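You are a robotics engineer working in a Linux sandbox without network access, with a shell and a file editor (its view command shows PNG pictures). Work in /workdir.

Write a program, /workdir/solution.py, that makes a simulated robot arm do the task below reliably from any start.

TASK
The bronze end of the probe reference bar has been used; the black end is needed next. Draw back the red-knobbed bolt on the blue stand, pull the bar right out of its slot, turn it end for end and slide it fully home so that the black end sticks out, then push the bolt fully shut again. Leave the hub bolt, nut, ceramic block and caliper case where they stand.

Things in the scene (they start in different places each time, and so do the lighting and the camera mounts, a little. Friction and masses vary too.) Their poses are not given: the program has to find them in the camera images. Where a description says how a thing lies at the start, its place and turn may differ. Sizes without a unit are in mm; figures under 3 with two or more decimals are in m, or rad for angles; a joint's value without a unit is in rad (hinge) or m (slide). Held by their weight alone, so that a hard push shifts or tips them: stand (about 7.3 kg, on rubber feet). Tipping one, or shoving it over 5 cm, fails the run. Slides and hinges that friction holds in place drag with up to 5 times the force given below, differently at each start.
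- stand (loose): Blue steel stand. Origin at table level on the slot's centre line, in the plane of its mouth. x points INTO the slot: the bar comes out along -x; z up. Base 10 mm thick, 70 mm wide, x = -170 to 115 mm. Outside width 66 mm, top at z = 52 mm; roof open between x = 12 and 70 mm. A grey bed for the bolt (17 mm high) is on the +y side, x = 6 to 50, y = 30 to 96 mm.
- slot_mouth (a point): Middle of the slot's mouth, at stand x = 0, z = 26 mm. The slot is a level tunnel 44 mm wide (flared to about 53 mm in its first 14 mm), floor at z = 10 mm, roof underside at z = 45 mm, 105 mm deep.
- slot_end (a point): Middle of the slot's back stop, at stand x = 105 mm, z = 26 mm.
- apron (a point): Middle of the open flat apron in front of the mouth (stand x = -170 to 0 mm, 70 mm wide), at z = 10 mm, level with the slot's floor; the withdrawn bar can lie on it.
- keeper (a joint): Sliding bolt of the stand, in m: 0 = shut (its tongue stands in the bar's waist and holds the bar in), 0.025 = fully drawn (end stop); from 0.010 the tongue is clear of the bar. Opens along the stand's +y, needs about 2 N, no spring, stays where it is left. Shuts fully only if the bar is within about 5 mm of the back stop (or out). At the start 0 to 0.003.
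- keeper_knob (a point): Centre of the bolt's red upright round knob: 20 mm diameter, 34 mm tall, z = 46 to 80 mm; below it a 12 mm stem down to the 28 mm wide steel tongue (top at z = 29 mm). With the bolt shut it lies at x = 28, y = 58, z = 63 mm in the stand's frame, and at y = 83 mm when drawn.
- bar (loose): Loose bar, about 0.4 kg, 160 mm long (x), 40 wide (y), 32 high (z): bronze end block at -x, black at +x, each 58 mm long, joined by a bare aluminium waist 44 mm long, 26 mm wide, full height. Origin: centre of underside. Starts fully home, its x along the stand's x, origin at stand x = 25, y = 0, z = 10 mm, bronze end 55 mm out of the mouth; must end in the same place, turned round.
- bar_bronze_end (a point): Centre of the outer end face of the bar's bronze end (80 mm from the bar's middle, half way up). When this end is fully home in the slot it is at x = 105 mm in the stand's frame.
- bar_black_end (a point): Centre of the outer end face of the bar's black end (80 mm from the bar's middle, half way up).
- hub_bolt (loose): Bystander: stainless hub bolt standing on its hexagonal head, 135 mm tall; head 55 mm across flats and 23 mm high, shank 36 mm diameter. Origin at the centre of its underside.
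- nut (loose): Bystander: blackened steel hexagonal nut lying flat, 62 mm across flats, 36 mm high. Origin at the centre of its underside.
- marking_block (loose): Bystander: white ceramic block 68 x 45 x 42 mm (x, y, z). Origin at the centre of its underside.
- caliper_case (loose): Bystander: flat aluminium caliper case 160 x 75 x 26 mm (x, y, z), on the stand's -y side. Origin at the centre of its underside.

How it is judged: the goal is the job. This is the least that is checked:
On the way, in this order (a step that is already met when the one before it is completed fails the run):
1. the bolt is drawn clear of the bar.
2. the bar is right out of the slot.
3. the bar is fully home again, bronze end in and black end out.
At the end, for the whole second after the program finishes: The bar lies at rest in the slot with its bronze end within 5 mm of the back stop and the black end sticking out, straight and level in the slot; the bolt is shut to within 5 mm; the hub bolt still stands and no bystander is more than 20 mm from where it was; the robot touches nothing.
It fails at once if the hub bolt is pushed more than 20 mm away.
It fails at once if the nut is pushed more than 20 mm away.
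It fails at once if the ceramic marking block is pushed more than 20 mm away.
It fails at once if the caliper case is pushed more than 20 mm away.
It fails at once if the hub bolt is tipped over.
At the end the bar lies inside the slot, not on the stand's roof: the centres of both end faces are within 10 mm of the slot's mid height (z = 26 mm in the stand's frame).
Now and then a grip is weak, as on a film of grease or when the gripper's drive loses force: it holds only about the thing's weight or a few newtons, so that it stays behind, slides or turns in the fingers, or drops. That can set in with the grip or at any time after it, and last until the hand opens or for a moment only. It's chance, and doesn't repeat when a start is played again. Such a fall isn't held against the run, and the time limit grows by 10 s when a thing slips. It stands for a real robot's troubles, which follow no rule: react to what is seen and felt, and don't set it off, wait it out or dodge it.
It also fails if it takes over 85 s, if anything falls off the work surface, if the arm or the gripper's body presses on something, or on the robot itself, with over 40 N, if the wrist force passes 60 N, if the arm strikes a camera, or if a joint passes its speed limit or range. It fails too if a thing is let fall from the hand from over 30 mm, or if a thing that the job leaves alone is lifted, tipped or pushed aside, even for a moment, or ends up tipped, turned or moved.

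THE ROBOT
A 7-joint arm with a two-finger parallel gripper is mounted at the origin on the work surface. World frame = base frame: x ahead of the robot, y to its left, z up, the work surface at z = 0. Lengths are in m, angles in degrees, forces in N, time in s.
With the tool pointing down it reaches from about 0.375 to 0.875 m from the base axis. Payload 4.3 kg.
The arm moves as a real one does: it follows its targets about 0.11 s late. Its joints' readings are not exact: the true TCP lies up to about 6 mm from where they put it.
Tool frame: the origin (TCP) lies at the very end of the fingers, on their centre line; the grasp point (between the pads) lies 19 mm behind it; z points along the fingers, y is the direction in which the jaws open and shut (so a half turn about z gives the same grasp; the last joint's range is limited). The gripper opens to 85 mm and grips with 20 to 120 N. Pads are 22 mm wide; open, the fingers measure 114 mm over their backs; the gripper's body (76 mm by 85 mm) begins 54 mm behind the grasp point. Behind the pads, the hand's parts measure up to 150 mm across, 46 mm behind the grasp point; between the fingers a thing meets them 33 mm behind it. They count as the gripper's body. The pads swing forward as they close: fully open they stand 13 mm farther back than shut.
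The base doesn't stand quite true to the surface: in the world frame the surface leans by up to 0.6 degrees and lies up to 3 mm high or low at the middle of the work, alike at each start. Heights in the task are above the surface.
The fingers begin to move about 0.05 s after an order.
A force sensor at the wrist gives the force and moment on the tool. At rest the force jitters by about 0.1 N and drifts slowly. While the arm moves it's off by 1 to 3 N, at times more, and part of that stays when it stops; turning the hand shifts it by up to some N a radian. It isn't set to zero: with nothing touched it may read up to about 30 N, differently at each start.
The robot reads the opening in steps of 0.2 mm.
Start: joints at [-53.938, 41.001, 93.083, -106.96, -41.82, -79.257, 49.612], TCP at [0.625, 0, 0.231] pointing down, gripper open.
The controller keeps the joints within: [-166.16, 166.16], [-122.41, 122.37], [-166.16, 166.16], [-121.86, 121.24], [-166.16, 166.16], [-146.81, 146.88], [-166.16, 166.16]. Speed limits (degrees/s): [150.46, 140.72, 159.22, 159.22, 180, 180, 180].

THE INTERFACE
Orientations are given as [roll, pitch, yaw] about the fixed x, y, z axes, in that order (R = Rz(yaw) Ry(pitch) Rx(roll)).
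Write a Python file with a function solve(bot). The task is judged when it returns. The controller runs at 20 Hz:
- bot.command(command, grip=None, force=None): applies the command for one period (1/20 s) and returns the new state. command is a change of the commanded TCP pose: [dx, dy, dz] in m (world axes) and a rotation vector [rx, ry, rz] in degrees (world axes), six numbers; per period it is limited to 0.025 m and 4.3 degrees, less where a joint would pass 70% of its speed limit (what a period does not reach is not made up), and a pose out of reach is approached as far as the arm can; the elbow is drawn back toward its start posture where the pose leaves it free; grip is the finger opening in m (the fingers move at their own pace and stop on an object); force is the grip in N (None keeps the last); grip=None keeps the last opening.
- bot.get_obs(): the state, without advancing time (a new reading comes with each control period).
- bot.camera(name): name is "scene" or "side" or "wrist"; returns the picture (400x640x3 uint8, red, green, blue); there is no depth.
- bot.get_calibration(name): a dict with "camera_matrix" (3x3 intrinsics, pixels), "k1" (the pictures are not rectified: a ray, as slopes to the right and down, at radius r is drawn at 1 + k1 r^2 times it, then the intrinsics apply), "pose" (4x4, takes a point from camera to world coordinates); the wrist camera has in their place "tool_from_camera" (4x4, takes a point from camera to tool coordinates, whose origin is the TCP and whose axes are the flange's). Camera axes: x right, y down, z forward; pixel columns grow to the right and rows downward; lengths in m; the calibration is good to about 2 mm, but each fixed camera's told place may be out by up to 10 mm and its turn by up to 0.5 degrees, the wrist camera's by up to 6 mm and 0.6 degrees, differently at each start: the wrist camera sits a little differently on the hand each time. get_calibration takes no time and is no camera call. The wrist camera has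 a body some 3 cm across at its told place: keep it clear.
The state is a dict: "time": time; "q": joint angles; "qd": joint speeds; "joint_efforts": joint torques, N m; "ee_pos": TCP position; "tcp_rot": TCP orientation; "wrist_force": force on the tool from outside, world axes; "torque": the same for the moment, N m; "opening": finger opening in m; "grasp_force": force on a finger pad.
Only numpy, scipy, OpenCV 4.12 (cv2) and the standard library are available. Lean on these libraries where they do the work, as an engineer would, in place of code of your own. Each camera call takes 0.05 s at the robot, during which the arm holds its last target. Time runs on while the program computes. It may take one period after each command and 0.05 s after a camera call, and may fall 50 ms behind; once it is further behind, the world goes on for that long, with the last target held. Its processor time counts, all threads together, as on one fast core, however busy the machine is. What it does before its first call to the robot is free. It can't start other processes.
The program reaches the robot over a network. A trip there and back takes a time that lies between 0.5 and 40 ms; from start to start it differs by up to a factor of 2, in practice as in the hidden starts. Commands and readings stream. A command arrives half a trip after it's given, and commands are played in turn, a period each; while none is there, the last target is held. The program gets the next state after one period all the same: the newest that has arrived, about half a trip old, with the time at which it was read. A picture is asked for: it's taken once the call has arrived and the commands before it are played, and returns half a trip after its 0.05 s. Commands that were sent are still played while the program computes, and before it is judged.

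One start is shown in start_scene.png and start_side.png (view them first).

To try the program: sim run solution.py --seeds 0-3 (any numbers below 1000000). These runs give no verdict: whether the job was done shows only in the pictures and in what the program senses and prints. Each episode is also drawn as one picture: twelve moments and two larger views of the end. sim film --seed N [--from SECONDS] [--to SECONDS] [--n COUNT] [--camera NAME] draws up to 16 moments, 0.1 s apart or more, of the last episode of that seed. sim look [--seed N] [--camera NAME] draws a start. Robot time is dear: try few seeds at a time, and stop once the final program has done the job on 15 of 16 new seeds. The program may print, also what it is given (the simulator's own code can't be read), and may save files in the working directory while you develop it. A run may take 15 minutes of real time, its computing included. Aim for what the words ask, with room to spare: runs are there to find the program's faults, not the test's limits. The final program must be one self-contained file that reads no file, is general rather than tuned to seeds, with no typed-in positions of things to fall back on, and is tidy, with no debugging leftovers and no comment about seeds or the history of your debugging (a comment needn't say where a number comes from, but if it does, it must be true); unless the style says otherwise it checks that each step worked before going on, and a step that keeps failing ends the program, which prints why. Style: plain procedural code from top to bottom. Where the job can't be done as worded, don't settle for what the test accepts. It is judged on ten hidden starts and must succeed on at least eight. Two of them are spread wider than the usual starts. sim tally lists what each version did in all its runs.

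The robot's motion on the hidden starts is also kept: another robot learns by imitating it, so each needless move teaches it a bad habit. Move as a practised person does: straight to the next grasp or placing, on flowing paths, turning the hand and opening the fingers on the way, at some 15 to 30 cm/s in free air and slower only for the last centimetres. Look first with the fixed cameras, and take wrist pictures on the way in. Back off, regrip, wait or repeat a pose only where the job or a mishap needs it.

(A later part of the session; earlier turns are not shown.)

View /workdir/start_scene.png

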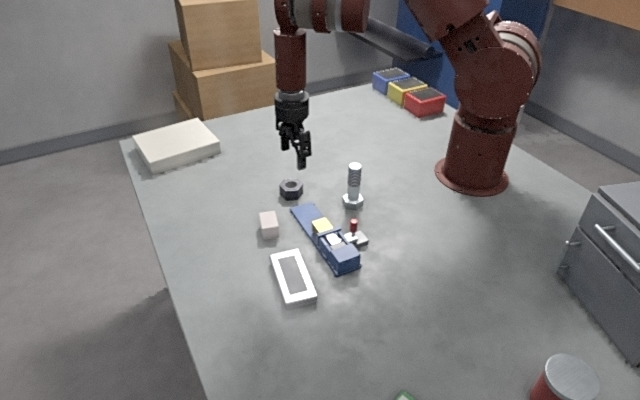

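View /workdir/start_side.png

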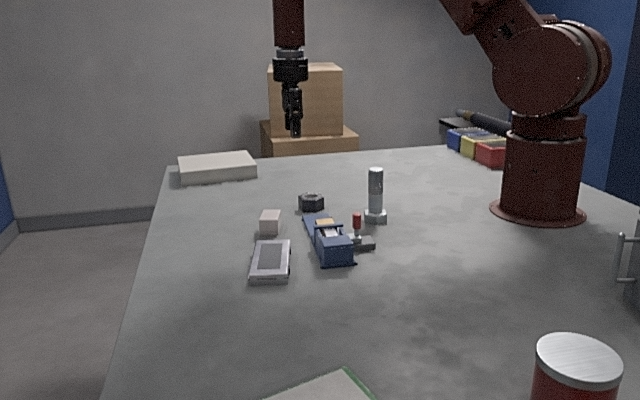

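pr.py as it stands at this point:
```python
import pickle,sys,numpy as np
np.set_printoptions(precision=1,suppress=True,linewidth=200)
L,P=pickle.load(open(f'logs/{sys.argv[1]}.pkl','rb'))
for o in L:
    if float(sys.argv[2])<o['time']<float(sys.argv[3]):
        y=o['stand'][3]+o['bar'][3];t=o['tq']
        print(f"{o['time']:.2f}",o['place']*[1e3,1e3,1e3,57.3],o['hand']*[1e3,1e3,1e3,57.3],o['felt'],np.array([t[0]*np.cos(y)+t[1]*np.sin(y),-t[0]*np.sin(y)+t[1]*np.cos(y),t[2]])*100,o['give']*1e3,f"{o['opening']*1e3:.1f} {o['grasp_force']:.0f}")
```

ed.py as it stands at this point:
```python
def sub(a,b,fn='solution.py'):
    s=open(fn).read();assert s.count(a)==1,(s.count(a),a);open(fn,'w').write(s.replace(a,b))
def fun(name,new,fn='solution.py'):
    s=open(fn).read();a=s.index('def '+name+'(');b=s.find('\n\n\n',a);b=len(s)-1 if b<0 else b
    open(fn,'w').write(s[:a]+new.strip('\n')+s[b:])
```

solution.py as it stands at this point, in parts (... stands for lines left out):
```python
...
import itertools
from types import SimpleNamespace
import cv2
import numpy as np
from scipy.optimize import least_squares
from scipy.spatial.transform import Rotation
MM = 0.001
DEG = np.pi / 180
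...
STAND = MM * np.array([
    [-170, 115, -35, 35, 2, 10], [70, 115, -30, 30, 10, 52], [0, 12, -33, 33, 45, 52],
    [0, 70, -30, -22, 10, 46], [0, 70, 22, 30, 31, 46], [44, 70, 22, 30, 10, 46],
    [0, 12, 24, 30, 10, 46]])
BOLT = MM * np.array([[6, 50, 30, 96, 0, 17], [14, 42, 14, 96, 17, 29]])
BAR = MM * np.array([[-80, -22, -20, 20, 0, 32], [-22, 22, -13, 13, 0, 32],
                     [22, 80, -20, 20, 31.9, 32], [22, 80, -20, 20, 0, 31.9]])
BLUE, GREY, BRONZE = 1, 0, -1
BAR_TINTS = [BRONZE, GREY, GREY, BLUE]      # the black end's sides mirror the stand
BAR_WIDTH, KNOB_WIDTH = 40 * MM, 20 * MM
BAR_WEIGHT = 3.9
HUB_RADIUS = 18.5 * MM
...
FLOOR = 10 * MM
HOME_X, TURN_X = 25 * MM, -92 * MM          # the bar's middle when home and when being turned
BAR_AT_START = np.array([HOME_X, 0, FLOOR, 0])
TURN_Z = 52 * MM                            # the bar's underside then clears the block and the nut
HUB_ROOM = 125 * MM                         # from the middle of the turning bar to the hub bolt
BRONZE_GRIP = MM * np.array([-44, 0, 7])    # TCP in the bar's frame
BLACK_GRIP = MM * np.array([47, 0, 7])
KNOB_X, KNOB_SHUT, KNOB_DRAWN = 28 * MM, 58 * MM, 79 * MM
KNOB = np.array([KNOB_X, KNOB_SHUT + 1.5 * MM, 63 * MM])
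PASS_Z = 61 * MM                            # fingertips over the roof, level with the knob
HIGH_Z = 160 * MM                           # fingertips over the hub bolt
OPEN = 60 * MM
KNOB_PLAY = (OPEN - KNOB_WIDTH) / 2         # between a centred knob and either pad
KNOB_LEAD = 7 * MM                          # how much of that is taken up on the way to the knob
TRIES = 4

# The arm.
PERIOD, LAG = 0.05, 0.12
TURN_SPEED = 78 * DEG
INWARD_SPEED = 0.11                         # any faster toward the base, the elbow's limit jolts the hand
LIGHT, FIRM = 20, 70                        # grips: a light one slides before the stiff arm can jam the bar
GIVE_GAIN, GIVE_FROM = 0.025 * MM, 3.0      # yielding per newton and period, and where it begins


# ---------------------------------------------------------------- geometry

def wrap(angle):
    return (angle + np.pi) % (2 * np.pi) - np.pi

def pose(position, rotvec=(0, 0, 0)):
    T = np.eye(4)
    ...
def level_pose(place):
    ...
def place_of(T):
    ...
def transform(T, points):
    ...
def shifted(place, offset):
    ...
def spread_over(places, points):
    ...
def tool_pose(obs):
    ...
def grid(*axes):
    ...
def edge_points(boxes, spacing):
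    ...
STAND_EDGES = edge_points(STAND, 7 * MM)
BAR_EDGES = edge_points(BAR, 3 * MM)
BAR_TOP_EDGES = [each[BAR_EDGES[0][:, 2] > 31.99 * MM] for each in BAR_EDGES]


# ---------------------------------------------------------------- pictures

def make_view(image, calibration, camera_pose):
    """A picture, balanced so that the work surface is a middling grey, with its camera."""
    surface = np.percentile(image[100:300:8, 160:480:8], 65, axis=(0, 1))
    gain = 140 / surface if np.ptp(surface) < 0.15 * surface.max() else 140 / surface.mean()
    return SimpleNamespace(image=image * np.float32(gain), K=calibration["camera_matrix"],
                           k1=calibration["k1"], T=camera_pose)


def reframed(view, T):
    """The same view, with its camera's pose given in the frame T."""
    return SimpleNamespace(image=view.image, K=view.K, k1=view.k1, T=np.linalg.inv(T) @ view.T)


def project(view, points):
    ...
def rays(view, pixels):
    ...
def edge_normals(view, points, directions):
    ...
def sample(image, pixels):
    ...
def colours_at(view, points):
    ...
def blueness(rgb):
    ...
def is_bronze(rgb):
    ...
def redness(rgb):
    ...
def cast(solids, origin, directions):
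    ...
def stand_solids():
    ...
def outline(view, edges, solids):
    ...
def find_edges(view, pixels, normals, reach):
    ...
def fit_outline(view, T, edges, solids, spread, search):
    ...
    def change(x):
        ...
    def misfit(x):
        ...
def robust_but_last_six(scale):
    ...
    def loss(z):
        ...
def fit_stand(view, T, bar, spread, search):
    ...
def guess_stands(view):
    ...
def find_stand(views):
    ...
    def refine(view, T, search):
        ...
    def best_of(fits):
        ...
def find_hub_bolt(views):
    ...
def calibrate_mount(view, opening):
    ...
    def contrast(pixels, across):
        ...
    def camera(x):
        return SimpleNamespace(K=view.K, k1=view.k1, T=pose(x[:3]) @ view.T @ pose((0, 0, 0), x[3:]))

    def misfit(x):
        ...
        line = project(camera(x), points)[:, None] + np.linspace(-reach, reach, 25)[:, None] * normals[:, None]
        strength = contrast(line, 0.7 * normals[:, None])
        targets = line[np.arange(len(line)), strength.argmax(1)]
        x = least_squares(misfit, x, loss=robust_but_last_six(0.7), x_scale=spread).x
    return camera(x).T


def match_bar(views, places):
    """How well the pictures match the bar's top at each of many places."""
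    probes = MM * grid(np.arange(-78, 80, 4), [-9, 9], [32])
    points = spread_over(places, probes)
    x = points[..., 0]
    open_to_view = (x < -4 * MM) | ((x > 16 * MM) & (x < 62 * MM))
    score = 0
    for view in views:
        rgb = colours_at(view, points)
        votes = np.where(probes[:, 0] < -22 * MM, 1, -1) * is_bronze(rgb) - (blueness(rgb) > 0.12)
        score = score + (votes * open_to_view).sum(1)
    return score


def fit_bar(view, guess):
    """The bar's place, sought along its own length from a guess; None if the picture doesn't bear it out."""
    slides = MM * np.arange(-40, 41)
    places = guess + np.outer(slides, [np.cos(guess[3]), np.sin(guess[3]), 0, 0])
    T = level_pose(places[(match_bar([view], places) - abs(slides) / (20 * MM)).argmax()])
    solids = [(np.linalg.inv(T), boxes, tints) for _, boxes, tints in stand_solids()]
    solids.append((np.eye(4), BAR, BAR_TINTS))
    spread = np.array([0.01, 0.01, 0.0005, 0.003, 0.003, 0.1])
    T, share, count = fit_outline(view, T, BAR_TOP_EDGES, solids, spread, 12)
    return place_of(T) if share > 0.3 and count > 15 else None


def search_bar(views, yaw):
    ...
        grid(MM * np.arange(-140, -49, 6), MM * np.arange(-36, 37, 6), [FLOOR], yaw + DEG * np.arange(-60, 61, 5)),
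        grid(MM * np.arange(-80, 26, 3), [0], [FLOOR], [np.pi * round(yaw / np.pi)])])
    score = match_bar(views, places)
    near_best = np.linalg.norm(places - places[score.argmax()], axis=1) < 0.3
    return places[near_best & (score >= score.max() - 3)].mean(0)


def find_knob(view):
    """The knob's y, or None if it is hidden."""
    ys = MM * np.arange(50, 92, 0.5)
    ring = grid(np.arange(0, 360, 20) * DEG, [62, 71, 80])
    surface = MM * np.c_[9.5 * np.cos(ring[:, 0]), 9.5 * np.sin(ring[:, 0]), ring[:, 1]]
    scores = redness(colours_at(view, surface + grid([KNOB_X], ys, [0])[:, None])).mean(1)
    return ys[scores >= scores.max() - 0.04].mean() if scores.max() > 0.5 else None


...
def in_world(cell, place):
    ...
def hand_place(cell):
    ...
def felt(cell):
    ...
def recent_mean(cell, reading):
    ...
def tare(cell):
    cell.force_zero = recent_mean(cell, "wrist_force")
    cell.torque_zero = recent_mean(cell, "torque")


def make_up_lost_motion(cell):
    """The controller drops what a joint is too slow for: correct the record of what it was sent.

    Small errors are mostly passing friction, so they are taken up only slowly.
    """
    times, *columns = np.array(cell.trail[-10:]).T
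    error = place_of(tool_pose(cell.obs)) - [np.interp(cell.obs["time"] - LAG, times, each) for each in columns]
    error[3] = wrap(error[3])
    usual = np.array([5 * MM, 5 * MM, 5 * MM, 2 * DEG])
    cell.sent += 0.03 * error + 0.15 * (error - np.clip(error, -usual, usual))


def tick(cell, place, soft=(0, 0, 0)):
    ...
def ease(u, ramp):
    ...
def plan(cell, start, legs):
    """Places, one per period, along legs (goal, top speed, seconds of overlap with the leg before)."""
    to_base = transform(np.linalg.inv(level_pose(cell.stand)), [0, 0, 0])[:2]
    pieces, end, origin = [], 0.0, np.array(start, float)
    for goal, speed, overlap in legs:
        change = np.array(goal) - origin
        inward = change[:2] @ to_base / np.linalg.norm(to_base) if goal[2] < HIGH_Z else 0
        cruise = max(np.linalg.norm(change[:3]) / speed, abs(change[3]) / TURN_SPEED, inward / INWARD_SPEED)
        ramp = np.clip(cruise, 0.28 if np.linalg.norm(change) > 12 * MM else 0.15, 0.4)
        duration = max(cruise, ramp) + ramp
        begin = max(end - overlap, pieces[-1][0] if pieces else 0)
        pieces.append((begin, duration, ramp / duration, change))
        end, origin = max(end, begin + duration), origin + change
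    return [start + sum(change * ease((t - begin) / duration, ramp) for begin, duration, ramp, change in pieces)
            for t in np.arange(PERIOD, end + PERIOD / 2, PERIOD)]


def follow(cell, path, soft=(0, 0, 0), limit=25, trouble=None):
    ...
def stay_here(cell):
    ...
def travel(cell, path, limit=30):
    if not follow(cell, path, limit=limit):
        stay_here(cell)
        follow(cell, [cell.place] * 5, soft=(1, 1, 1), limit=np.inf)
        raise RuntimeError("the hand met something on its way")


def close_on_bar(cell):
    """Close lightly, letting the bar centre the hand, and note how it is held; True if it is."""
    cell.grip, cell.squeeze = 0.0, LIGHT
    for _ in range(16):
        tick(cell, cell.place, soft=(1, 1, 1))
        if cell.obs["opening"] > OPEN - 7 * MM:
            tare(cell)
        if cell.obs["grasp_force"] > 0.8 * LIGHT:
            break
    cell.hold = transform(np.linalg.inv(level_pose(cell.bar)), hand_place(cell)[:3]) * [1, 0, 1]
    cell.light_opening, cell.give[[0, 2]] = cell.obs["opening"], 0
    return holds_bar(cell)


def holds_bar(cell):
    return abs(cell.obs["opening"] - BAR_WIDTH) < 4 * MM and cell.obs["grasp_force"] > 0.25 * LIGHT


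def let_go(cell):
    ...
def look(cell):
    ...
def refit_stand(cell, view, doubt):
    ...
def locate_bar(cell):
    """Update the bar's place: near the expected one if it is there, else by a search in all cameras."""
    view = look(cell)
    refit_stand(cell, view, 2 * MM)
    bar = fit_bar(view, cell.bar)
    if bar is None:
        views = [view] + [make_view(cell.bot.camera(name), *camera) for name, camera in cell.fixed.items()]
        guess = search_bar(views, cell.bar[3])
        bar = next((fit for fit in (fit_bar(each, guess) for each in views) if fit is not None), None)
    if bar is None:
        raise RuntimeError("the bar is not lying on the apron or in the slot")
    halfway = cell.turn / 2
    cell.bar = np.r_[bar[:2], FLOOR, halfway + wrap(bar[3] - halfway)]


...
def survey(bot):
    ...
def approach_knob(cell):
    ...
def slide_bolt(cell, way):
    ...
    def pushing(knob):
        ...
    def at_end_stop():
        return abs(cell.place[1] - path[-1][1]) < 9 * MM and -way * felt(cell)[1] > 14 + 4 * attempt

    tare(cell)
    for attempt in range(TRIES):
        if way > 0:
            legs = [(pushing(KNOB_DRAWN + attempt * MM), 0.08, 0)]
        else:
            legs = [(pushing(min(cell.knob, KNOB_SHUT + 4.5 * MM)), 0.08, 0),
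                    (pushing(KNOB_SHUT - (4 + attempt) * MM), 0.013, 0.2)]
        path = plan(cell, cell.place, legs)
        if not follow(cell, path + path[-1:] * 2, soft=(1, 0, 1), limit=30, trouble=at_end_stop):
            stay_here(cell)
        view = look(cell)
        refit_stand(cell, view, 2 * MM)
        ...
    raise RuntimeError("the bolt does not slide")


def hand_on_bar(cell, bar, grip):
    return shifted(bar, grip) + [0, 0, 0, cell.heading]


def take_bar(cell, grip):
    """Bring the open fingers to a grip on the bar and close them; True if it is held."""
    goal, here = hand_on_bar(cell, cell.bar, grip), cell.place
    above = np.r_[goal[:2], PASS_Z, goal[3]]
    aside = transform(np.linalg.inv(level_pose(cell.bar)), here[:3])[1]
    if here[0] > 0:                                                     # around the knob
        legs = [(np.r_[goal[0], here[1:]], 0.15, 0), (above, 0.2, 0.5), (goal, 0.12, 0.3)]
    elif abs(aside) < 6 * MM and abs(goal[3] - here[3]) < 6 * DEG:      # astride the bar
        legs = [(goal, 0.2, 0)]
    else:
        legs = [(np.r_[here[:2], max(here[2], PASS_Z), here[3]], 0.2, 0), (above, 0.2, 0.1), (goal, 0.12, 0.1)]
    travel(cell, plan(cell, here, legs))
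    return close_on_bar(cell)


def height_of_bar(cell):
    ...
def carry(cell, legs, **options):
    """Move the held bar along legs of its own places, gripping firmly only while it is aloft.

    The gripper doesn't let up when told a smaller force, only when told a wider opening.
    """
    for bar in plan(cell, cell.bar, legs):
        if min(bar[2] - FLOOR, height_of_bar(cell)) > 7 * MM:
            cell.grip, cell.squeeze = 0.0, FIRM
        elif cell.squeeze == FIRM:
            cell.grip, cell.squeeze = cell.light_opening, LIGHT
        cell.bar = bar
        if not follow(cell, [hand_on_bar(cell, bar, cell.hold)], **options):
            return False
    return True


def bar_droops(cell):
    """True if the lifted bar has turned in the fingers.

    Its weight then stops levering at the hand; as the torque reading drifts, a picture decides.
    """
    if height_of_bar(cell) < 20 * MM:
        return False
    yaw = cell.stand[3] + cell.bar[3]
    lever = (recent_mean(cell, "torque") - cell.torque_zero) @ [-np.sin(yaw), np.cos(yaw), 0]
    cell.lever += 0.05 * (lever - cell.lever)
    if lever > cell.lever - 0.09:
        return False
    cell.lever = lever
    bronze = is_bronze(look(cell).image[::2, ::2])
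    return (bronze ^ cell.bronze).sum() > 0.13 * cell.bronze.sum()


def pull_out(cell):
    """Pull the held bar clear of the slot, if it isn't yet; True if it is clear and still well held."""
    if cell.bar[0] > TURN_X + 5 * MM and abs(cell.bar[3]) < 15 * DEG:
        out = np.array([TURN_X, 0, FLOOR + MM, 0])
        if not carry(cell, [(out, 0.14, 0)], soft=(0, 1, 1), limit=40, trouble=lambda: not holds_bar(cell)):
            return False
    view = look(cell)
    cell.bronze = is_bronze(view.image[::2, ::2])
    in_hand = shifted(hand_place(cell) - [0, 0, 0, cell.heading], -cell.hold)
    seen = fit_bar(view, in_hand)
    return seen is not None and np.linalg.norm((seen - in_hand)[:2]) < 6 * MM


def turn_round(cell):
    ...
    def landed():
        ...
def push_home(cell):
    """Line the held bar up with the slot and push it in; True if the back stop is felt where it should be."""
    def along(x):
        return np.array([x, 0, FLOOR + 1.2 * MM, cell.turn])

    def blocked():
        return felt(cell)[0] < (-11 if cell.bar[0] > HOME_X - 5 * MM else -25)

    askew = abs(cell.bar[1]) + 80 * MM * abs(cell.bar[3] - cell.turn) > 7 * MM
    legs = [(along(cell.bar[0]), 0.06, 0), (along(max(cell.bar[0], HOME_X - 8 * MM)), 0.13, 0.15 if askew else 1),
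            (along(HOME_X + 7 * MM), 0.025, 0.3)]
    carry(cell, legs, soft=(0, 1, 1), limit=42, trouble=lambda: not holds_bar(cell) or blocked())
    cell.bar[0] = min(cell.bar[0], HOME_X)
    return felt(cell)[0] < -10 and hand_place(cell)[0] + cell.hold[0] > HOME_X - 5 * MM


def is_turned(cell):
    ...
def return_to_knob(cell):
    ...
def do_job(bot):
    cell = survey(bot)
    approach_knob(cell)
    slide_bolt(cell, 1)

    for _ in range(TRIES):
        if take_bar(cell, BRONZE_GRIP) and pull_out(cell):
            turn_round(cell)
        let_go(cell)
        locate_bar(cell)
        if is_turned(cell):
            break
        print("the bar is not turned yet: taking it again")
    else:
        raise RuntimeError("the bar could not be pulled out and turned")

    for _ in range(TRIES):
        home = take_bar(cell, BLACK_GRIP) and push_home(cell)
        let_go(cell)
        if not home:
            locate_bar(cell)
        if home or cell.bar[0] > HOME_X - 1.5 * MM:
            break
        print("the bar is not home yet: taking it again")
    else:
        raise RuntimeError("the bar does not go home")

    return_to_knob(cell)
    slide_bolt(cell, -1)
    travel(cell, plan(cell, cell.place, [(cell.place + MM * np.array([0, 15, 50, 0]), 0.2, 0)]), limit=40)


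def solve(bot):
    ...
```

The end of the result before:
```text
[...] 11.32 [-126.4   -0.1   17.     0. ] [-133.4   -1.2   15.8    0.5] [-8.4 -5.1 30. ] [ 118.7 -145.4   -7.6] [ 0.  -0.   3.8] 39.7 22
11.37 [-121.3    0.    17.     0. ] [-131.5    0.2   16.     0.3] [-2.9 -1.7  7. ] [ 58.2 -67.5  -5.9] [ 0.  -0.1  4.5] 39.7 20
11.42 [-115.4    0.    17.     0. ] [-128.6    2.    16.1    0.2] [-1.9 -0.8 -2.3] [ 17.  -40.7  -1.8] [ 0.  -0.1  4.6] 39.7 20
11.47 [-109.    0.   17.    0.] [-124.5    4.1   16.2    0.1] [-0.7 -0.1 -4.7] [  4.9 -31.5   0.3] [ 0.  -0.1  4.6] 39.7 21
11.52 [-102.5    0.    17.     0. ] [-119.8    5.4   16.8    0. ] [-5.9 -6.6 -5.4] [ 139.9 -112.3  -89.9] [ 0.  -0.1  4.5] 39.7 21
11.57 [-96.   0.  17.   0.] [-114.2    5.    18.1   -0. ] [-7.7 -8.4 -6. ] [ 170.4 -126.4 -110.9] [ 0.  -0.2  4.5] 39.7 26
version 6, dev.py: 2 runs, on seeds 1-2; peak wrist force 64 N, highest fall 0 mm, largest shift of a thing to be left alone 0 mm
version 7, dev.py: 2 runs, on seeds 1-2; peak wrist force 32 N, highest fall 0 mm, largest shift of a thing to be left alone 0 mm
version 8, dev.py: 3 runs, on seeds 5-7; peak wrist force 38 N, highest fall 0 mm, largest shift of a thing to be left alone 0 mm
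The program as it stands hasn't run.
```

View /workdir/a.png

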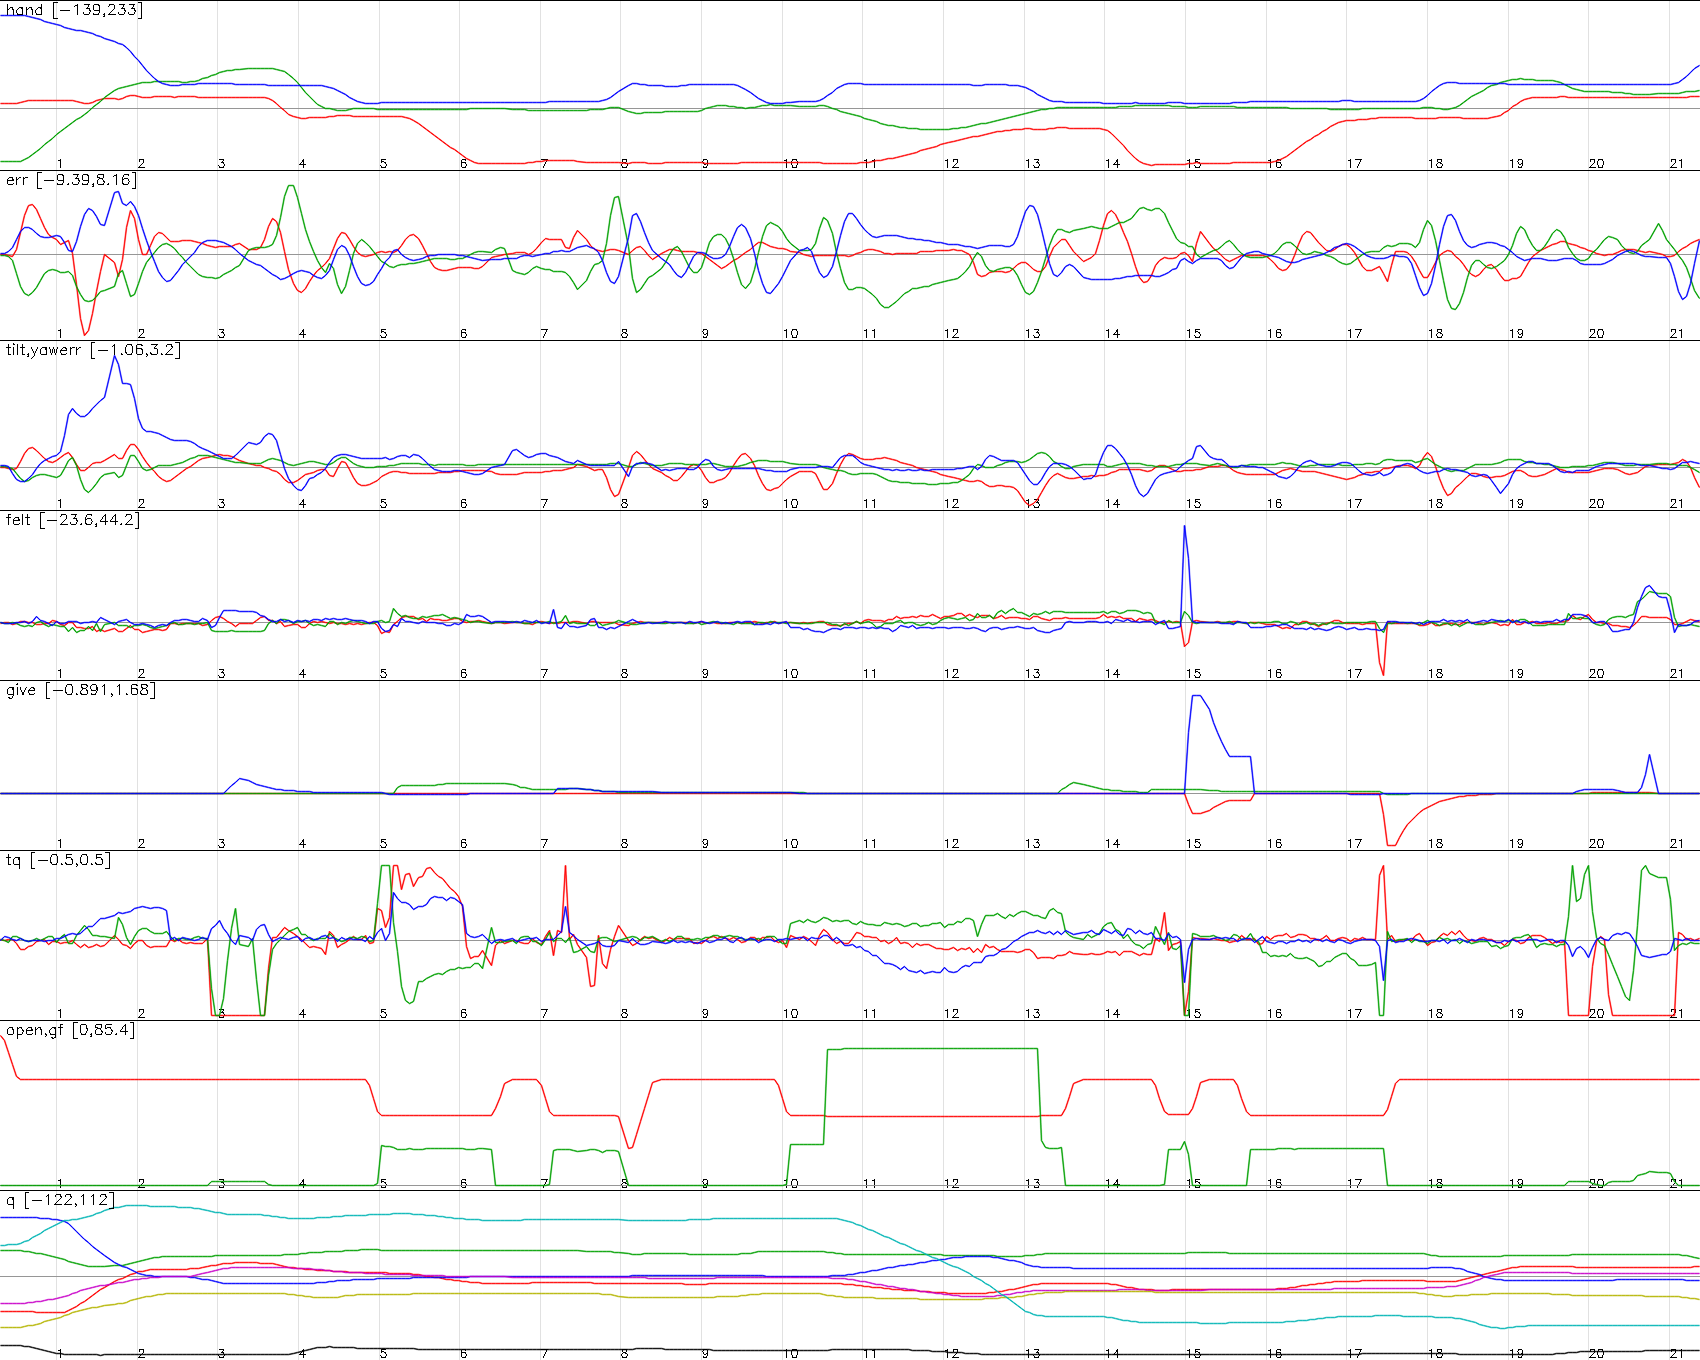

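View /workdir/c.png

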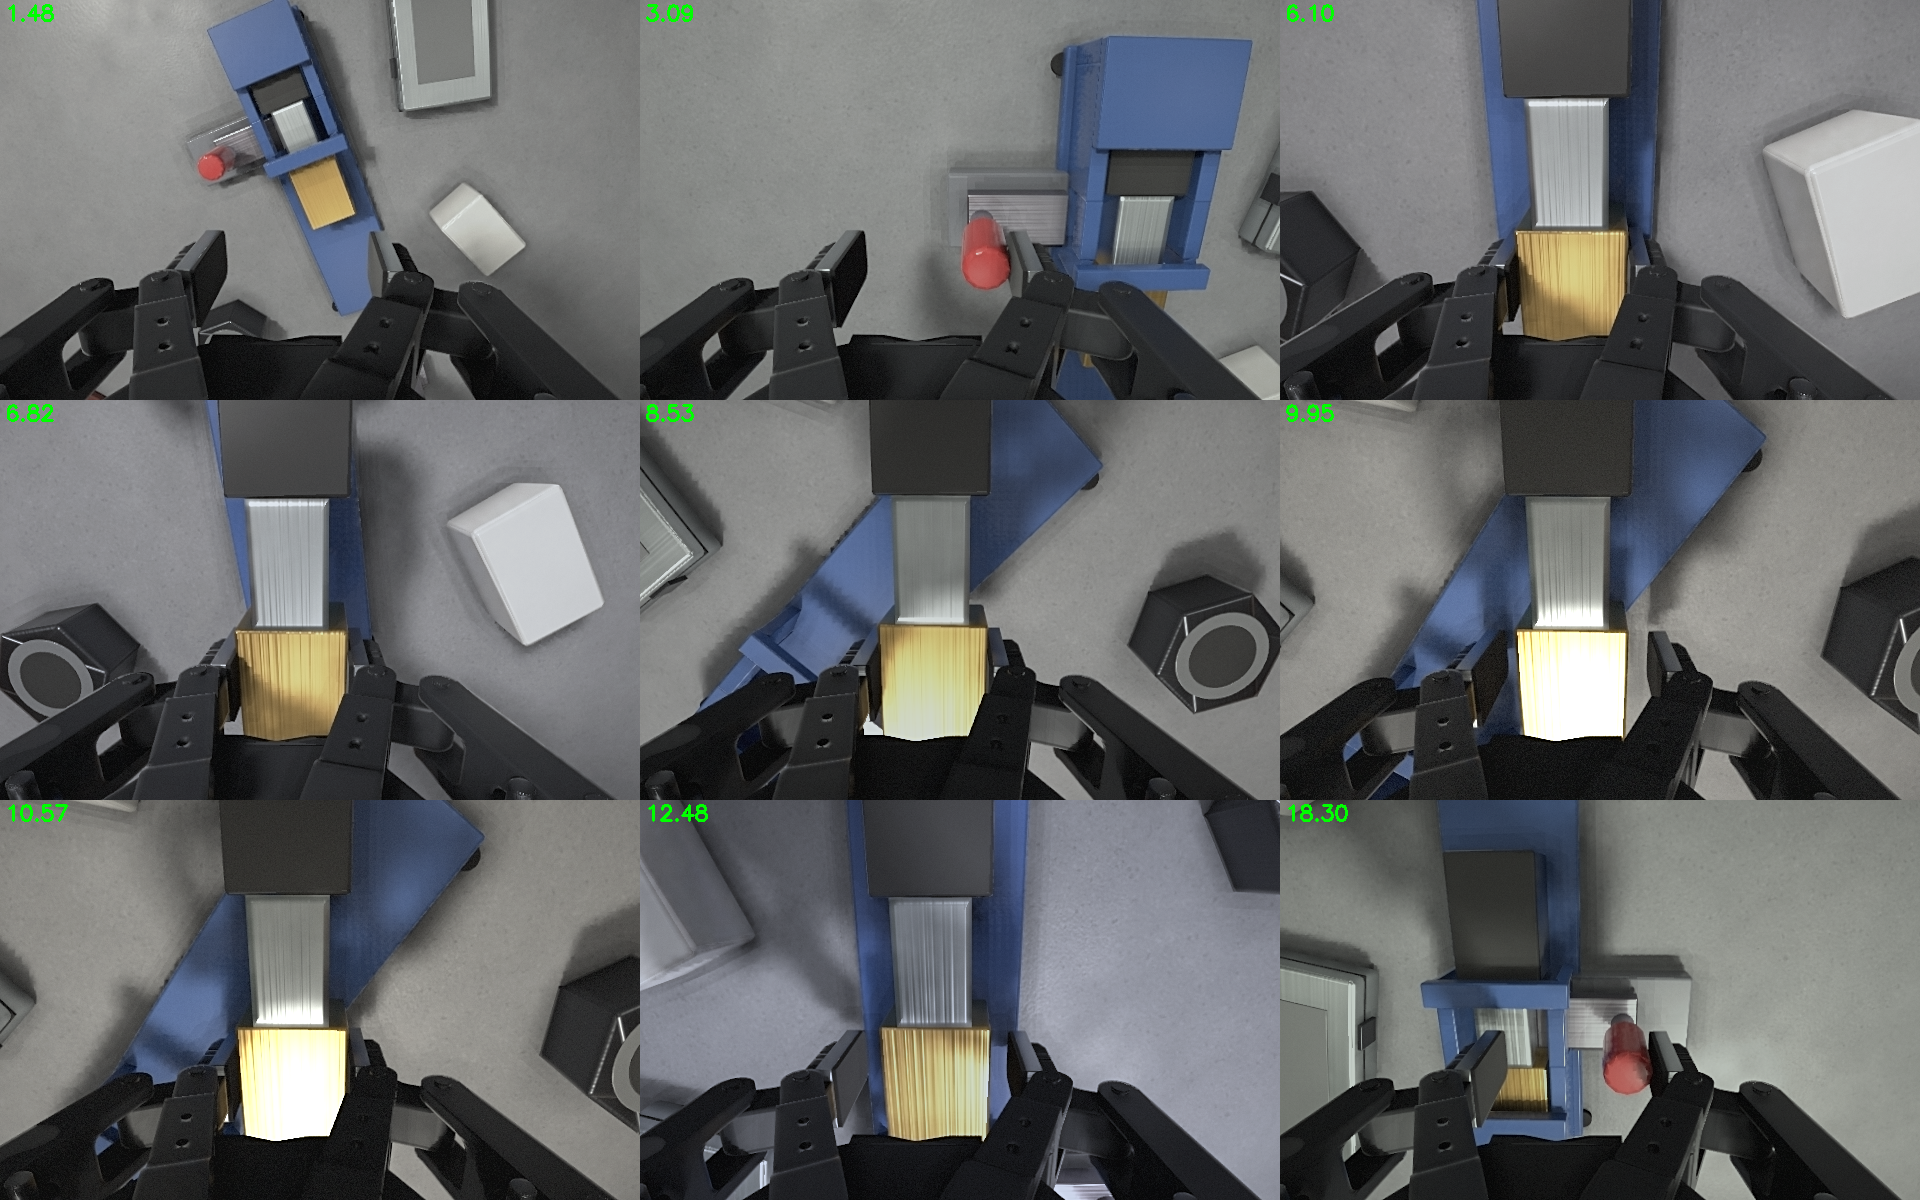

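```bash
cd /workdir; python3 pr.py 8 7.5 8.1; python3 - <<'E'
from ed import *
fun('make_view','''
def make_view(image, calibration, camera_pose):
    """A picture, balanced so that the work surface is a middling grey, with its camera."""
    pixels = image[60:340:8, 80:560:8].reshape(-1, 3)
    greys = pixels[(np.ptp(pixels, axis=1) < 0.16 * pixels.max(1)) & (pixels.max(1) > 0.5 * pixels.mean())]
    gain = np.float32(135 / greys.mean(0)) if len(greys) else np.float32(1)
    return SimpleNamespace(image=image * gain, raw=image, K=calibration["camera_matrix"],
                           k1=calibration["k1"], T=camera_pose)
''')
sub("return SimpleNamespace(image=view.image, K=view.K, k1=view.k1, T=np.linalg.inv(T) @ view.T)",'return SimpleNamespace(**{**vars(view), "T": np.linalg.inv(T) @ view.T})')
sub('''        return SimpleNamespace(K=view.K, k1=view.k1, T=pose(x[:3]) @ view.T @ pose((0, 0, 0), x[3:]))''','''        return SimpleNamespace(K=view.K, k1=view.k1, T=pose(x[:3]) @ view.T @ pose((0, 0, 0), x[3:]))''')
fun('match_bar','''
def match_bar(views, places):
    """How well the pictures match the bar's top, and the apron past its black end, at each of many places."""
    probes = MM * grid(np.arange(-78, 95, 4), [-9, 9], [32])
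    bronze_wanted = np.where(probes[:, 0] < -22 * MM, 1, -1)
    blue_wanted = np.where(probes[:, 0] > 80 * MM, 1, -1)
    points = spread_over(places, probes)
    x = points[..., 0]
    open_to_view = (x < -4 * MM) | ((x > 16 * MM) & (x < 62 * MM))
    score = 0
    for view in views:
        rgb = colours_at(view, points)
        votes = bronze_wanted * is_bronze(rgb) + blue_wanted * (blueness(rgb) > 0.1)
        score = score + (votes * open_to_view).sum(1)
    return score
''')
sub("np.arange(-40, 41)","np.arange(-60, 61)")
sub('''    bronze = is_bronze(look(cell).image[::2, ::2])
    return (bronze ^ cell.bronze).sum() > 0.13 * cell.bronze.sum()''','''    return bronze_moved(cell.held_view, look(cell)) > 0.1''')
sub("    view = look(cell)\n    cell.bronze = is_bronze(view.image[::2, ::2])\n","    cell.held_view = look(cell)\n")
sub("fit_bar(view, in_hand)","fit_bar(cell.held_view, in_hand)")
sub("def find_knob(",'''def bronze_moved(before, after):
    """The share of the bronze's patch that differs between two pictures, glare left out."""
    old, new = [is_bronze(view.image[::3, ::3]) for view in (before, after)]
    glare = np.maximum(before.raw[::3, ::3], after.raw[::3, ::3]).max(2) >= 250
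    return ((old ^ new) & ~glare).sum() / max((old | new).sum(), 1)


def find_knob(''')
sub('''LIGHT, FIRM = 20, 70                        # grips: a light one slides before the stiff arm can jam the bar
''','''LIGHT, FIRM = 20, 70                        # grips: a light one slides before the stiff arm can jam the bar
PINCH = BAR_WIDTH - 0.2 * MM                # an opening that holds the bar more lightly still
''')
fun('close_on_bar','''
def close_on_bar(cell, opening):
    """Close lightly, letting the bar centre the hand, and note how it is held; True if it is."""
    cell.grip, cell.squeeze = opening, LIGHT
    for _ in range(16):
        tick(cell, cell.place, soft=(1, 1, 1))
        if cell.obs["opening"] > OPEN - 7 * MM:
            tare(cell)
        if cell.obs["grasp_force"] > (6 if opening else 0.8 * LIGHT):
            break
        if opening and cell.recent[-2]["opening"] < BAR_WIDTH + 0.3 * MM:
            cell.grip -= 0.05 * MM
    cell.hold = transform(np.linalg.inv(level_pose(cell.bar)), hand_place(cell)[:3]) * [1, 0, 1]
    cell.give[[0, 2]] = 0
    return holds_bar(cell)
''')
sub('cell.obs["grasp_force"] > 0.25 * LIGHT','max(obs["grasp_force"] for obs in cell.recent[-3:]) > 3')
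sub("cell.light_opening, LIGHT","PINCH, LIGHT")
sub("def take_bar(cell, grip):","def take_bar(cell, grip, opening):");sub("close_on_bar(cell)\n","close_on_bar(cell, opening)\n")
sub("take_bar(cell, BRONZE_GRIP)","take_bar(cell, BRONZE_GRIP, 0.0)");sub("take_bar(cell, BLACK_GRIP)","take_bar(cell, BLACK_GRIP, PINCH)")
sub('''    cell.sent += 0.03 * error +''','''    slow = 0.03 if np.ptp(columns[3]) < 5 * DEG else 0
    cell.sent += slow * error +''')
sub("Small errors are mostly passing friction, so they are taken up only slowly.","Small errors are mostly passing friction: they are taken up slowly, and not while the hand turns.")
sub(" if goal[2] < HIGH_Z else 0","");sub("INWARD_SPEED = 0.11","INWARD_SPEED = 0.12")
sub("TRIES = 4","TRIES = 5")
sub("(-11 if cell.bar[0] > HOME_X - 5 * MM else -25)","(-9 if cell.bar[0] > HOME_X - 5 * MM else -25)");sub("felt(cell)[0] < -10 and","felt(cell)[0] < -8 and")
sub("np.array([x, 0, FLOOR + 1.2 * MM, cell.turn])","np.array([x, 0, FLOOR + 1.5 * MM, cell.turn])")
sub("round((is_bronze(_P[-1][1][::2,::2].astype('f'))^cell.bronze).sum()/cell.bronze.sum(),3)","_B[-1]",'wrap.txt')
sub("_bd=bar_droops","_B=[];_bm=bronze_moved\ndef bronze_moved(a,b):\n    _B.append(round(_bm(a,b),3));return _B[-1]\n_bd=bar_droops",'wrap.txt')
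sub("VERBOSE or n in('fit_bar','search_bar','find_knob')","n not in('fit_stand','slide_bolt','return_to_knob')",'wrap.txt')
E
OMP_NUM_THREADS=1 python3 t5.py | tail -n +2 | sed 's/  */ /g' | cut -c1-120
cat solution.py wrap.txt > dev.py; sim run dev.py --seeds 8-11
```

```text
7.58 [-134.2   -0.    18.5 -180. ] [-132.4   -3.    19.4 -179.9] [-0.4 -0.4 -1.4] [-11.4  -4.7  -3.4] [0.  0.1 0.1] 39.7 20
7.62 [-134.2   -0.2   19.8 -180. ] [-133.1   -2.    19.3 -179.9] [ 0.6 -1.4  1.6] [-31.1  -7.9  -2.9] [0.  0.1 0.1] 39.7 20
7.67 [-134.2   -0.5   22.8 -180. ] [-133.6   -1.2   19.2 -180. ] [ 0.6 -1.3  1.7] [-30.1  -8.2  -2.4] [0. 0. 0.] 39.7 20
7.72 [-134.2   -1.1   27.9 -180. ] [-133.7   -1.1   19.5 -180. ] [ 0.1  0.1 -2.1] [ 3.2  1.1 -1.1] [0. 0. 0.] 39.7 20
7.78 [-134.2   -1.8   34.5 -180. ] [-133.8   -1.1   20.9 -180. ] [ 0.1 -1.2 -2.4] [-15.4   1.5  -3.8] [0. 0. 0.] 39.7 19
7.83 [-134.2   -2.6   41.8 -180. ] [-133.7    0.5   23.8 -180. ] [-0.  -0.8 -2.9] [-19.    1.4  -4.4] [0. 0. 0.] 39.7 19
7.88 [-134.2   -3.6   48.6 -179.7] [-133.6    3.    28.7 -180. ] [-0.  -0.2 -2. ] [-6.6  0.6 -4.2] [0. 0. 0.] 39.5 20
7.92 [-134.2   -4.7   54.  -179. ] [-133.5    4.4   35.5 -179.9] [-0.1  0.2 -2.4] [ 2.3 -0.7 -4. ] [0. 0. 0.] 39.5 20
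7.97 [-134.2   -6.2   57.4 -177.6] [-133.6    3.6   43.3 -179.7] [-0.7  0.9 -1.8] [10.  -0.4 -0. ] [0. 0. 0.] 38.8 19
8.09 [-134.2   -6.2   57.4 -177.6] [-134.1   -5.2   59.2 -177.9] [-1.3 -0.4  0.7] [-0.6  1.7 -1.7] [0. 0. 0.] 20.7 0
0 [-2.2 -2.9 0.7 -1. ] [635.4 41.5 -0.7 57.7] 0.96 139 hub [-240. 3.] bar [24.6 0.8 10. 0.6] [58.2, 60.7, 56.2] S-az 61 
1 [11.2 -5.4 0.6 -1.5] [491.7 265.6 -0.6 121.9] 0.68 75 hub [-123. -120.] bar [22.6 0.8 10.2 1. ] [None, 58.2, 59.5] S-a
2 [ 6.1 9.5 -0. -0.8] [646.1 53.7 0. 62.9] 0.93 127 hub [-117. -123.] bar [22.8 0.7 10. 0.8] [60.3, 60.3, 60.8] S-az 66 
3 [ 0.3 -13.3 1.1 -1. ] [586.2 -33.3 -1.1 96.5] 0.93 120 hub [-120. 114.] bar [22.6 0.5 10. 0.8] [57.0, 59.0, 59.7] S-az
4 [-1. -8. 0.5 -1.2] [585.4 -9.7 -0.5 62.4] 0.86 109 hub [-117. -120.] bar [24.6 -0. 10. 0.2] [58.8, 61.0, None] S-az 72
5 [ 4.9 -7.3 0.8 -0.7] [486.4 121.6 -0.8 76.1] 0.73 98 hub [-249. -3.] bar [23.7 1.3 10. 1.1] [None, 62.3, 60.5] S-az 72
6 [ 3.9 -2.1 0.7 -0.9] [493.9 3.7 -0.7 82.2] 0.78 104 hub [-120. 117.] bar [23.6 2.1 10. 0.4] [56.3, 60.2, 60.8] S-az 93
7 [ 1.6 -1.2 0.1 -1. ] [589.4 140.1 -0.1 72.2] 0.92 121 hub [-120. 129.] bar [23.4 1.8 10. -0.2] [57.8, 59.0, 59.2] S-az
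8 [ 7.7 -10.8 -0.8 -1.2] [635.9 132.9 0.8 97.6] 0.95 164 hub [ -93. -150.] bar [23.7 1. 10. 0.3] [60.2, 59.5, 60.7] S-az
9 [ 1.8 -15.1 1.5 -1. ] [547.8 70.2 -1.5 77.1] 0.87 116 hub [ -96. -129.] bar [23.6 0.4 10. 1. ] [58.5, 58.2, None] S-az
10 [ 1. -8.2 1. -0.8] [585.8 -13.5 -1. 59.4] 0.85 111 hub [-108. 123.] bar [24.3 0.8 10. 0.6] [61.5, 63.2, 60.5] S-az 69
11 [-1.4 -8.5 1. -1. ] [518.4 -67. -1. 115.6] 0.94 131 hub [-120. -114.] bar [24.1 0.9 10. 1. ] [57.2, 59.0, 60.8] S-az 
12 [ -1.4 -15.1 -0.2 -1.1] [623.2 126.7 0.2 91.6] 0.95 127 hub [-261. 0.] bar [23.6 0.1 10. 0.6] [59.3, 60.3, 60.8] S-az
13 [ -3.4 -15.1 2.8 -0.9] [540.4 -73.6 -2.8 88.3] 0.89 116 hub [-237. -12.] bar [24.9 -1. 10. 1.6] [58.7, 60.5, 62.2] S-
14 [ -1.7 -11.1 1.8 -0.1] [550.8 71. -1.8 65.4] 0.96 147 hub [-132. 147.] bar [23.5 0.2 10. 0.6] [53.3, 59.0, 62.8] S-az
15 [ 6.3 -5.2 1.1 -1.3] [542.2 67.3 -1.1 107.4] 0.82 108 hub [-258. -18.] bar [24.1 0.5 10. 1.1] [60.2, 60.5, 59.2] S-az
16 [ 0.1 -5.3 -0.2 -1.2] [562.7 159.6 0.2 80.7] 0.9 122 hub [-123. -141.] bar [25.1 0.4 10. 1.1] [58.5, 59.5, 59.0] S-az
17 [ -3.7 -24.9 1.9 -1. ] [555.5 -52. -1.9 91.2] 0.94 119 hub [-246. 15.] bar [23.3 0.9 10. 0.8] [57.5, 56.8, 62.8] S-az
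18 [ 0.5 9.4 0.2 -1. ] [653.3 87.4 -0.2 79.6] 0.94 125 hub [-108. -138.] bar [23.1 0.1 10. 0.7] [59.0, 58.5, 58.8] S-az 
19 [ 2.5 -4.1 1.4 -0.9] [515.2 -25.4 -1.4 101.9] 0.91 125 hub [-111. -141.] bar [24. -0.3 10. 1.5] [59.0, None, 59.5] S-
20 [ 0.8 -10.7 -0.8 -0.5] [671.9 95.3 0.8 105.1] 0.98 119 hub [-117. -141.] bar [24.2 0.4 10.1 -0.2] [58.8, 59.2, 60.0] 
21 [ 2.4 -18.2 1.2 -1.1] [530.9 142.1 -1.2 58. ] 0.84 115 hub [-276. 27.] bar [23. 0.8 10.1 1.2] [None, 57.2, 61.0] S-az
22 [ 3.6 -9.9 -0. -1. ] [650.8 30.4 0. 98.8] 0.96 126 hub [-246. 24.] bar [24.1 1.3 10. 0.1] [58.8, 58.8, 59.7] S-az 104
23 [ 9.3 -15.3 1.2 -1.5] [483.3 172.2 -1.2 113. ] 0.54 68 hub [-147. 132.] bar None [None, 57.2, 56.8] S-az 103 [-0.6 0.
24 [-5.6 -1.6 -4.8 -0.6] [540.5 89.6 4.8 121.2] 0.69 98 hub [-141. 129.] bar [25.5 3.4 10. 2.4] [57.5, 56.2, 58.0] S-az 
25 [-3.2 1.6 1.6 -1.4] [509.6 42.7 -1.6 81.5] 0.78 107 hub [-255. -15.] bar [23.4 1.2 10. 1. ] [52.8, 57.5, 58.5] S-az 8
26 [ 4.5 -5. -0.2 -0.7] [533.6 182.5 0.2 71.2] 0.79 106 hub [-258. 9.] bar [23.8 2.3 10. -2. ] [None, 59.2, 59.8] S-az 6
27 [ 1.9 3. 0.1 -0.5] [554.8 133.2 -0.1 66.4] 0.92 124 hub [-120. 144.] bar [23.9 -0.4 10. 1. ] [57.2, 60.5, 61.2] S-az 
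28 [ -1.8 -10.3 0.2 -1. ] [682.7 -72.8 -0.2 101.6] 0.99 120 hub [-255. -36.] bar [24.2 0.6 10. 0.4] [61.2, 59.5, 62.0] S
29 [ 2.9 13. 0.3 -0.9] [490.6 -42.6 -0.3 96.5] 0.86 111 hub [ -96. -132.] bar [24.5 1.5 10. 1.1] [None, 58.2, 57.8] S-az
30 [ -0.3 -12.5 1.7 -0.8] [498. 52.1 -1.7 70.9] 0.81 109 hub [-105. -141.] bar [24.4 1. 10.1 1.3] [56.2, 59.5, 61.0] S-a
31 [-1.8 -8.7 0.4 0.6] [654.9 -96.8 -0.4 69.8] 0.95 110 hub [-234. 12.] bar [23.2 -0. 10.1 -0.6] [58.0, 57.5, 63.5] S-az
seed 8: ran (20.06 s, 0.17 s of it while the program computed)
  peaks (forces smoothed over 0.04 s; joint_speed as a share of its limit): {'wrist_N': 36.63, 'joint_speed': 0.76}
  printed:
    stand [586.3 149.2   0.4 110.9] pivot [-92.   0.] turn 180 yaw0 -69
    3.08 find_knob 79.8 hand [  27.1  100.3   62.  -179.9] F [-3.6 -2.9  1.9] open 59.9 1N
    4.78 close_on_bar True hand [ -16.7   -1.8   16.2 -179.9] F [ 0.7  0.6 -3.1] open 40.0 21N
    5.33 pull_out False hand [ -49.2    2.9   15.8 -179.9] F [ 9.6  1.  40.2] open 39.7 23N
    5.59 fit_bar [-22.4   1.   11.   -0.3] hand [ -54.3    3.    14.7 -180.4] F [0.1 0.3 0.3] open 59.9 0N
    the bar is not turned yet: taking it again
    6.39 close_on_bar True hand [ -66.6    0.3   17.3 -180.3] F [ 0.3 -0.4 -2.5] open 39.7 21N
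    6.79 pull_out False hand [ -77.3    2.2   17.  -180. ] F [11.4 -3.5 45.3] open 39.7 26N
    7.06 fit_bar [-39.3   2.3  10.8  -0.8] hand [ -79.2    3.8   16.2 -180.4] F [ 0.5 -0.5 -0.7] open 59.9 0N
    the bar is not turned yet: taking it again
    7.86 close_on_bar True hand [ -83.8    2.8   17.7 -180.8] F [-4.7  4.1 31.1] open 39.7 22N
    8.68 fit_bar [-92.3   0.5  11.4  -0.9] hand [-137.6    0.5   18.9 -180.2] F [-0.8 -0.4 -4. ] open 39.7 23N
    8.68 pull_out True hand [-137.6    0.5   18.9 -180.2] F [-0.8 -0.4 -4. ] open 39.7 23N
    12.03 turn_round None hand [-47.6  -0.6  19.4  -0. ] F [-4.7 -5.4 -1. ] open 39.7 10N
    12.28 fit_bar [-93.6   0.3  10.1 179.5] hand [-48.6   0.8  13.8  -0.3] F [-4.2 -5.7  0.3] open 59.9 0N
    13.38 close_on_bar True hand [-142.4    1.9   15.9   -0.8] F [ 0.4 -3.  12.5] open 40.0 6N
    14.98 push_home True hand [-24.8   0.3  18.2  -0.2] F [-11.5   0.7  -1.8] open 40.0 6N
    18.20 find_knob 58.5 hand [29.1 37.9 61.   0.3] F [ 8.5 19.4  5.3] open 59.9 10N
    done: the bar is home with its black end out and the bolt is shut
    log 10
seed 9: ran (19.69 s, 0.07 s of it while the program computed)
  peaks (forces smoothed over 0.04 s; joint_speed as a share of its limit): {'wrist_N': 29.99, 'joint_speed': 0.79}
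  printed:
    stand [642.7   2.5   0.5 110.2] pivot [-92.   0.] turn -180 yaw0 110
    3.50 find_knob 77.8 hand [27.4 98.  61.6 -0. ] F [-5.2 -3.8  2.3] open 59.9 2N
    5.20 close_on_bar True hand [-16.9  -2.1  17.1  -0.2] F [ 0.3 -0.1 -2.8] open 40.2 22N
    6.52 fit_bar [-95.8  -0.5  12.7   0.1] hand [-134.3   -0.9   19.    -0.2] F [ 0.1 -0.8 -4.4] open 39.7 22N
    6.52 pull_out True hand [-134.3   -0.9   19.    -0.2] F [ 0.1 -0.8 -4.4] open 39.7 22N
    9.87 turn_round None hand [ -49.5   -3.3   20.7 -180. ] F [-3.   0.3  0.2] open 40.0 11N
    10.13 fit_bar [ -89.7   -2.3   11.1 -179.9] hand [ -50.1   -0.8   14.7 -180.3] F [-3.4  1.   0.6] open 59.9 0N
    11.23 close_on_bar True hand [-137.4   -5.8   19.2 -179.8] F [-0.6 -0.6 -2.6] open 40.2 15N
    12.13 push_home False hand [ -64.1    3.9   20.  -180.2] F [ 0.8  0.3 -0.6] open 39.7 0N
    12.41 fit_bar [-58.6   3.4  11.2 179.7] hand [ -43.8   -0.8   22.  -179.8] F [0.2 0.1 0.2] open 59.9 0N
    the bar is not home yet: taking it again
    13.26 close_on_bar True hand [-106.9    0.6   18.6 -180.4] F [-7.5  0.7 -3.5] open 40.2 13N
    14.86 push_home True hand [ -16.7   -0.5   20.2 -179.9] F [-10.6   0.9  -3.2] open 40.0 6N
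    17.82 find_knob 59.2 hand [  31.5   37.9   60.4 -180.4] F [10.5 18.8 10.7] open 60.2 10N
    done: the bar is home with its black end out and the bolt is shut
    log 11
seed 10: ran (18.87 s, 0.11 s of it while the program computed)
  peaks (forces smoothed over 0.04 s; joint_speed as a share of its limit): {'wrist_N': 44.76, 'joint_speed': 0.71}
  printed:
    stand [582.9  33.2  -1.   67. ] pivot [-92.   0.] turn -180 yaw0 67
    2.98 find_knob 75.5 hand [24.8 95.9 62.3 -0.9] F [-7.9 -7.5  3.3] open 59.9 4N
    4.67 close_on_bar True hand [-18.2   0.7  14.9  -0.3] F [-31.1  -3.1  -3.6] open 39.7 21N
    5.08 pull_out False hand [-25.9  -0.4  14.2  -0.1] F [12.8  0.5 49.1] open 39.7 27N
    5.34 fit_bar [ 5.7 -0.9 10.3 -0.4] hand [-28.8  -0.3  14.7  -0.8] F [ 0.5 -0.5  0.3] open 59.9 0N
    the bar is not turned yet: taking it again
    6.14 close_on_bar True hand [-40.4  -0.6  17.1  -0.6] F [-1.7 -0.7 15.8] open 39.7 21N
    7.30 fit_bar [-92.6  -0.2  11.6  -0. ] hand [-139.6   -0.    18.4   -0.3] F [-0.6 -0.5 -3.6] open 39.7 21N
    7.30 pull_out True hand [-139.6   -0.    18.4   -0.3] F [-0.6 -0.5 -3.6] open 39.7 21N
    7.97 droop picture False 0.039
    10.38 droop picture True 0.114
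    the bar has slipped: setting it down
    11.08 turn_round None hand [ -45.5   -2.    19.6 -180.1] F [ 3.6 -1.4 28.3] open 40.0 14N
    11.35 fit_bar [ -91.7   -1.9   10.3 -179.9] hand [ -43.9   -3.4   19.7 -180. ] F [ 2.5 -0.9  0.4] open 59.9 0N
    12.45 close_on_bar True hand [-139.7   -2.2   16.6 -180. ] F [0.6 0.9 5.5] open 40.0 8N
    14.00 push_home True hand [ -23.3   -2.5   19.  -180. ] F [-13.1   3.3  -3.3] open 40.0 7N
    17.01 find_knob 59.8 hand [  27.8   37.9   61.3 -179.9] F [ 3.5 23.3 10.6] open 60.2 12N
    done: the bar is home with its black end out and the bolt is shut
    log 9
seed 11: ran (18.55 s, 0.12 s of it while the program computed)
  peaks (forces smoothed over 0.04 s; joint_speed as a share of its limit): {'wrist_N': 38.54, 'joint_speed': 0.49}
  printed:
    stand [637.7 -14.7   0.7  58.9] pivot [-92.   0.] turn -180 yaw0 59
    2.88 find_knob 76.5 hand [26.6 97.1 63.9  1.2] F [-2.2 -7.5  8.4] open 59.9 4N
    4.58 close_on_bar True hand [-17.6   1.1  15.6   0. ] F [-28.4   3.   -4.2] open 39.7 23N
    5.03 pull_out False hand [-31.5   1.   14.9   0.2] F [10.5  0.2 40.4] open 39.7 29N
    5.29 fit_bar [-3.8 -0.2 10.   0.6] hand [-35.2  -0.7  15.5   0.3] F [ 0.  -0.2  0.8] open 59.9 0N
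    the bar is not turned yet: taking it again
    6.09 close_on_bar True hand [-50.5  -1.6  17.6   0.5] F [-2.3 -0.7  5.5] open 39.7 21N
    7.21 fit_bar [-93.3   0.1  10.2   0.2] hand [-139.6   -0.4   17.9   -0.1] F [ 0.2  0.1 -4.8] open 39.7 21N
    7.21 pull_out True hand [-139.6   -0.4   17.9   -0.1] F [ 0.2  0.1 -4.8] open 39.7 21N
    10.66 turn_round None hand [ -45.    -1.6   18.5 -180.1] F [ 1.6  2.8 -1.3] open 39.7 10N
    10.93 fit_bar [ -91.9   -1.8   10.3 -179.8] hand [ -44.3   -0.7   16.1 -179.9] F [ 0.6  2.8 -0.2] open 59.9 0N
    12.03 close_on_bar True hand [-138.6   -2.4   17.3 -179.9] F [-2.9  0.2  6.7] open 40.0 9N
    13.57 push_home True hand [ -24.8   -0.6   19.2 -180.1] F [-11.3   1.3  -3.6] open 40.0 6N
    16.69 find_knob 58.8 hand [  27.5   37.6   61.1 -180.2] F [-0.3 22.5 10.8] open 60.2 11N
    done: the bar is home with its black end out and the bolt is shut
    log 12
seed 8 drawn, picture: /workdir/pics/film_47_8.png
seed 9 drawn, picture: /workdir/pics/film_47_9.png
seed 10 drawn, picture: /workdir/pics/film_47_10.png
seed 11 drawn, picture: /workdir/pics/film_47_11.png
4 run
```

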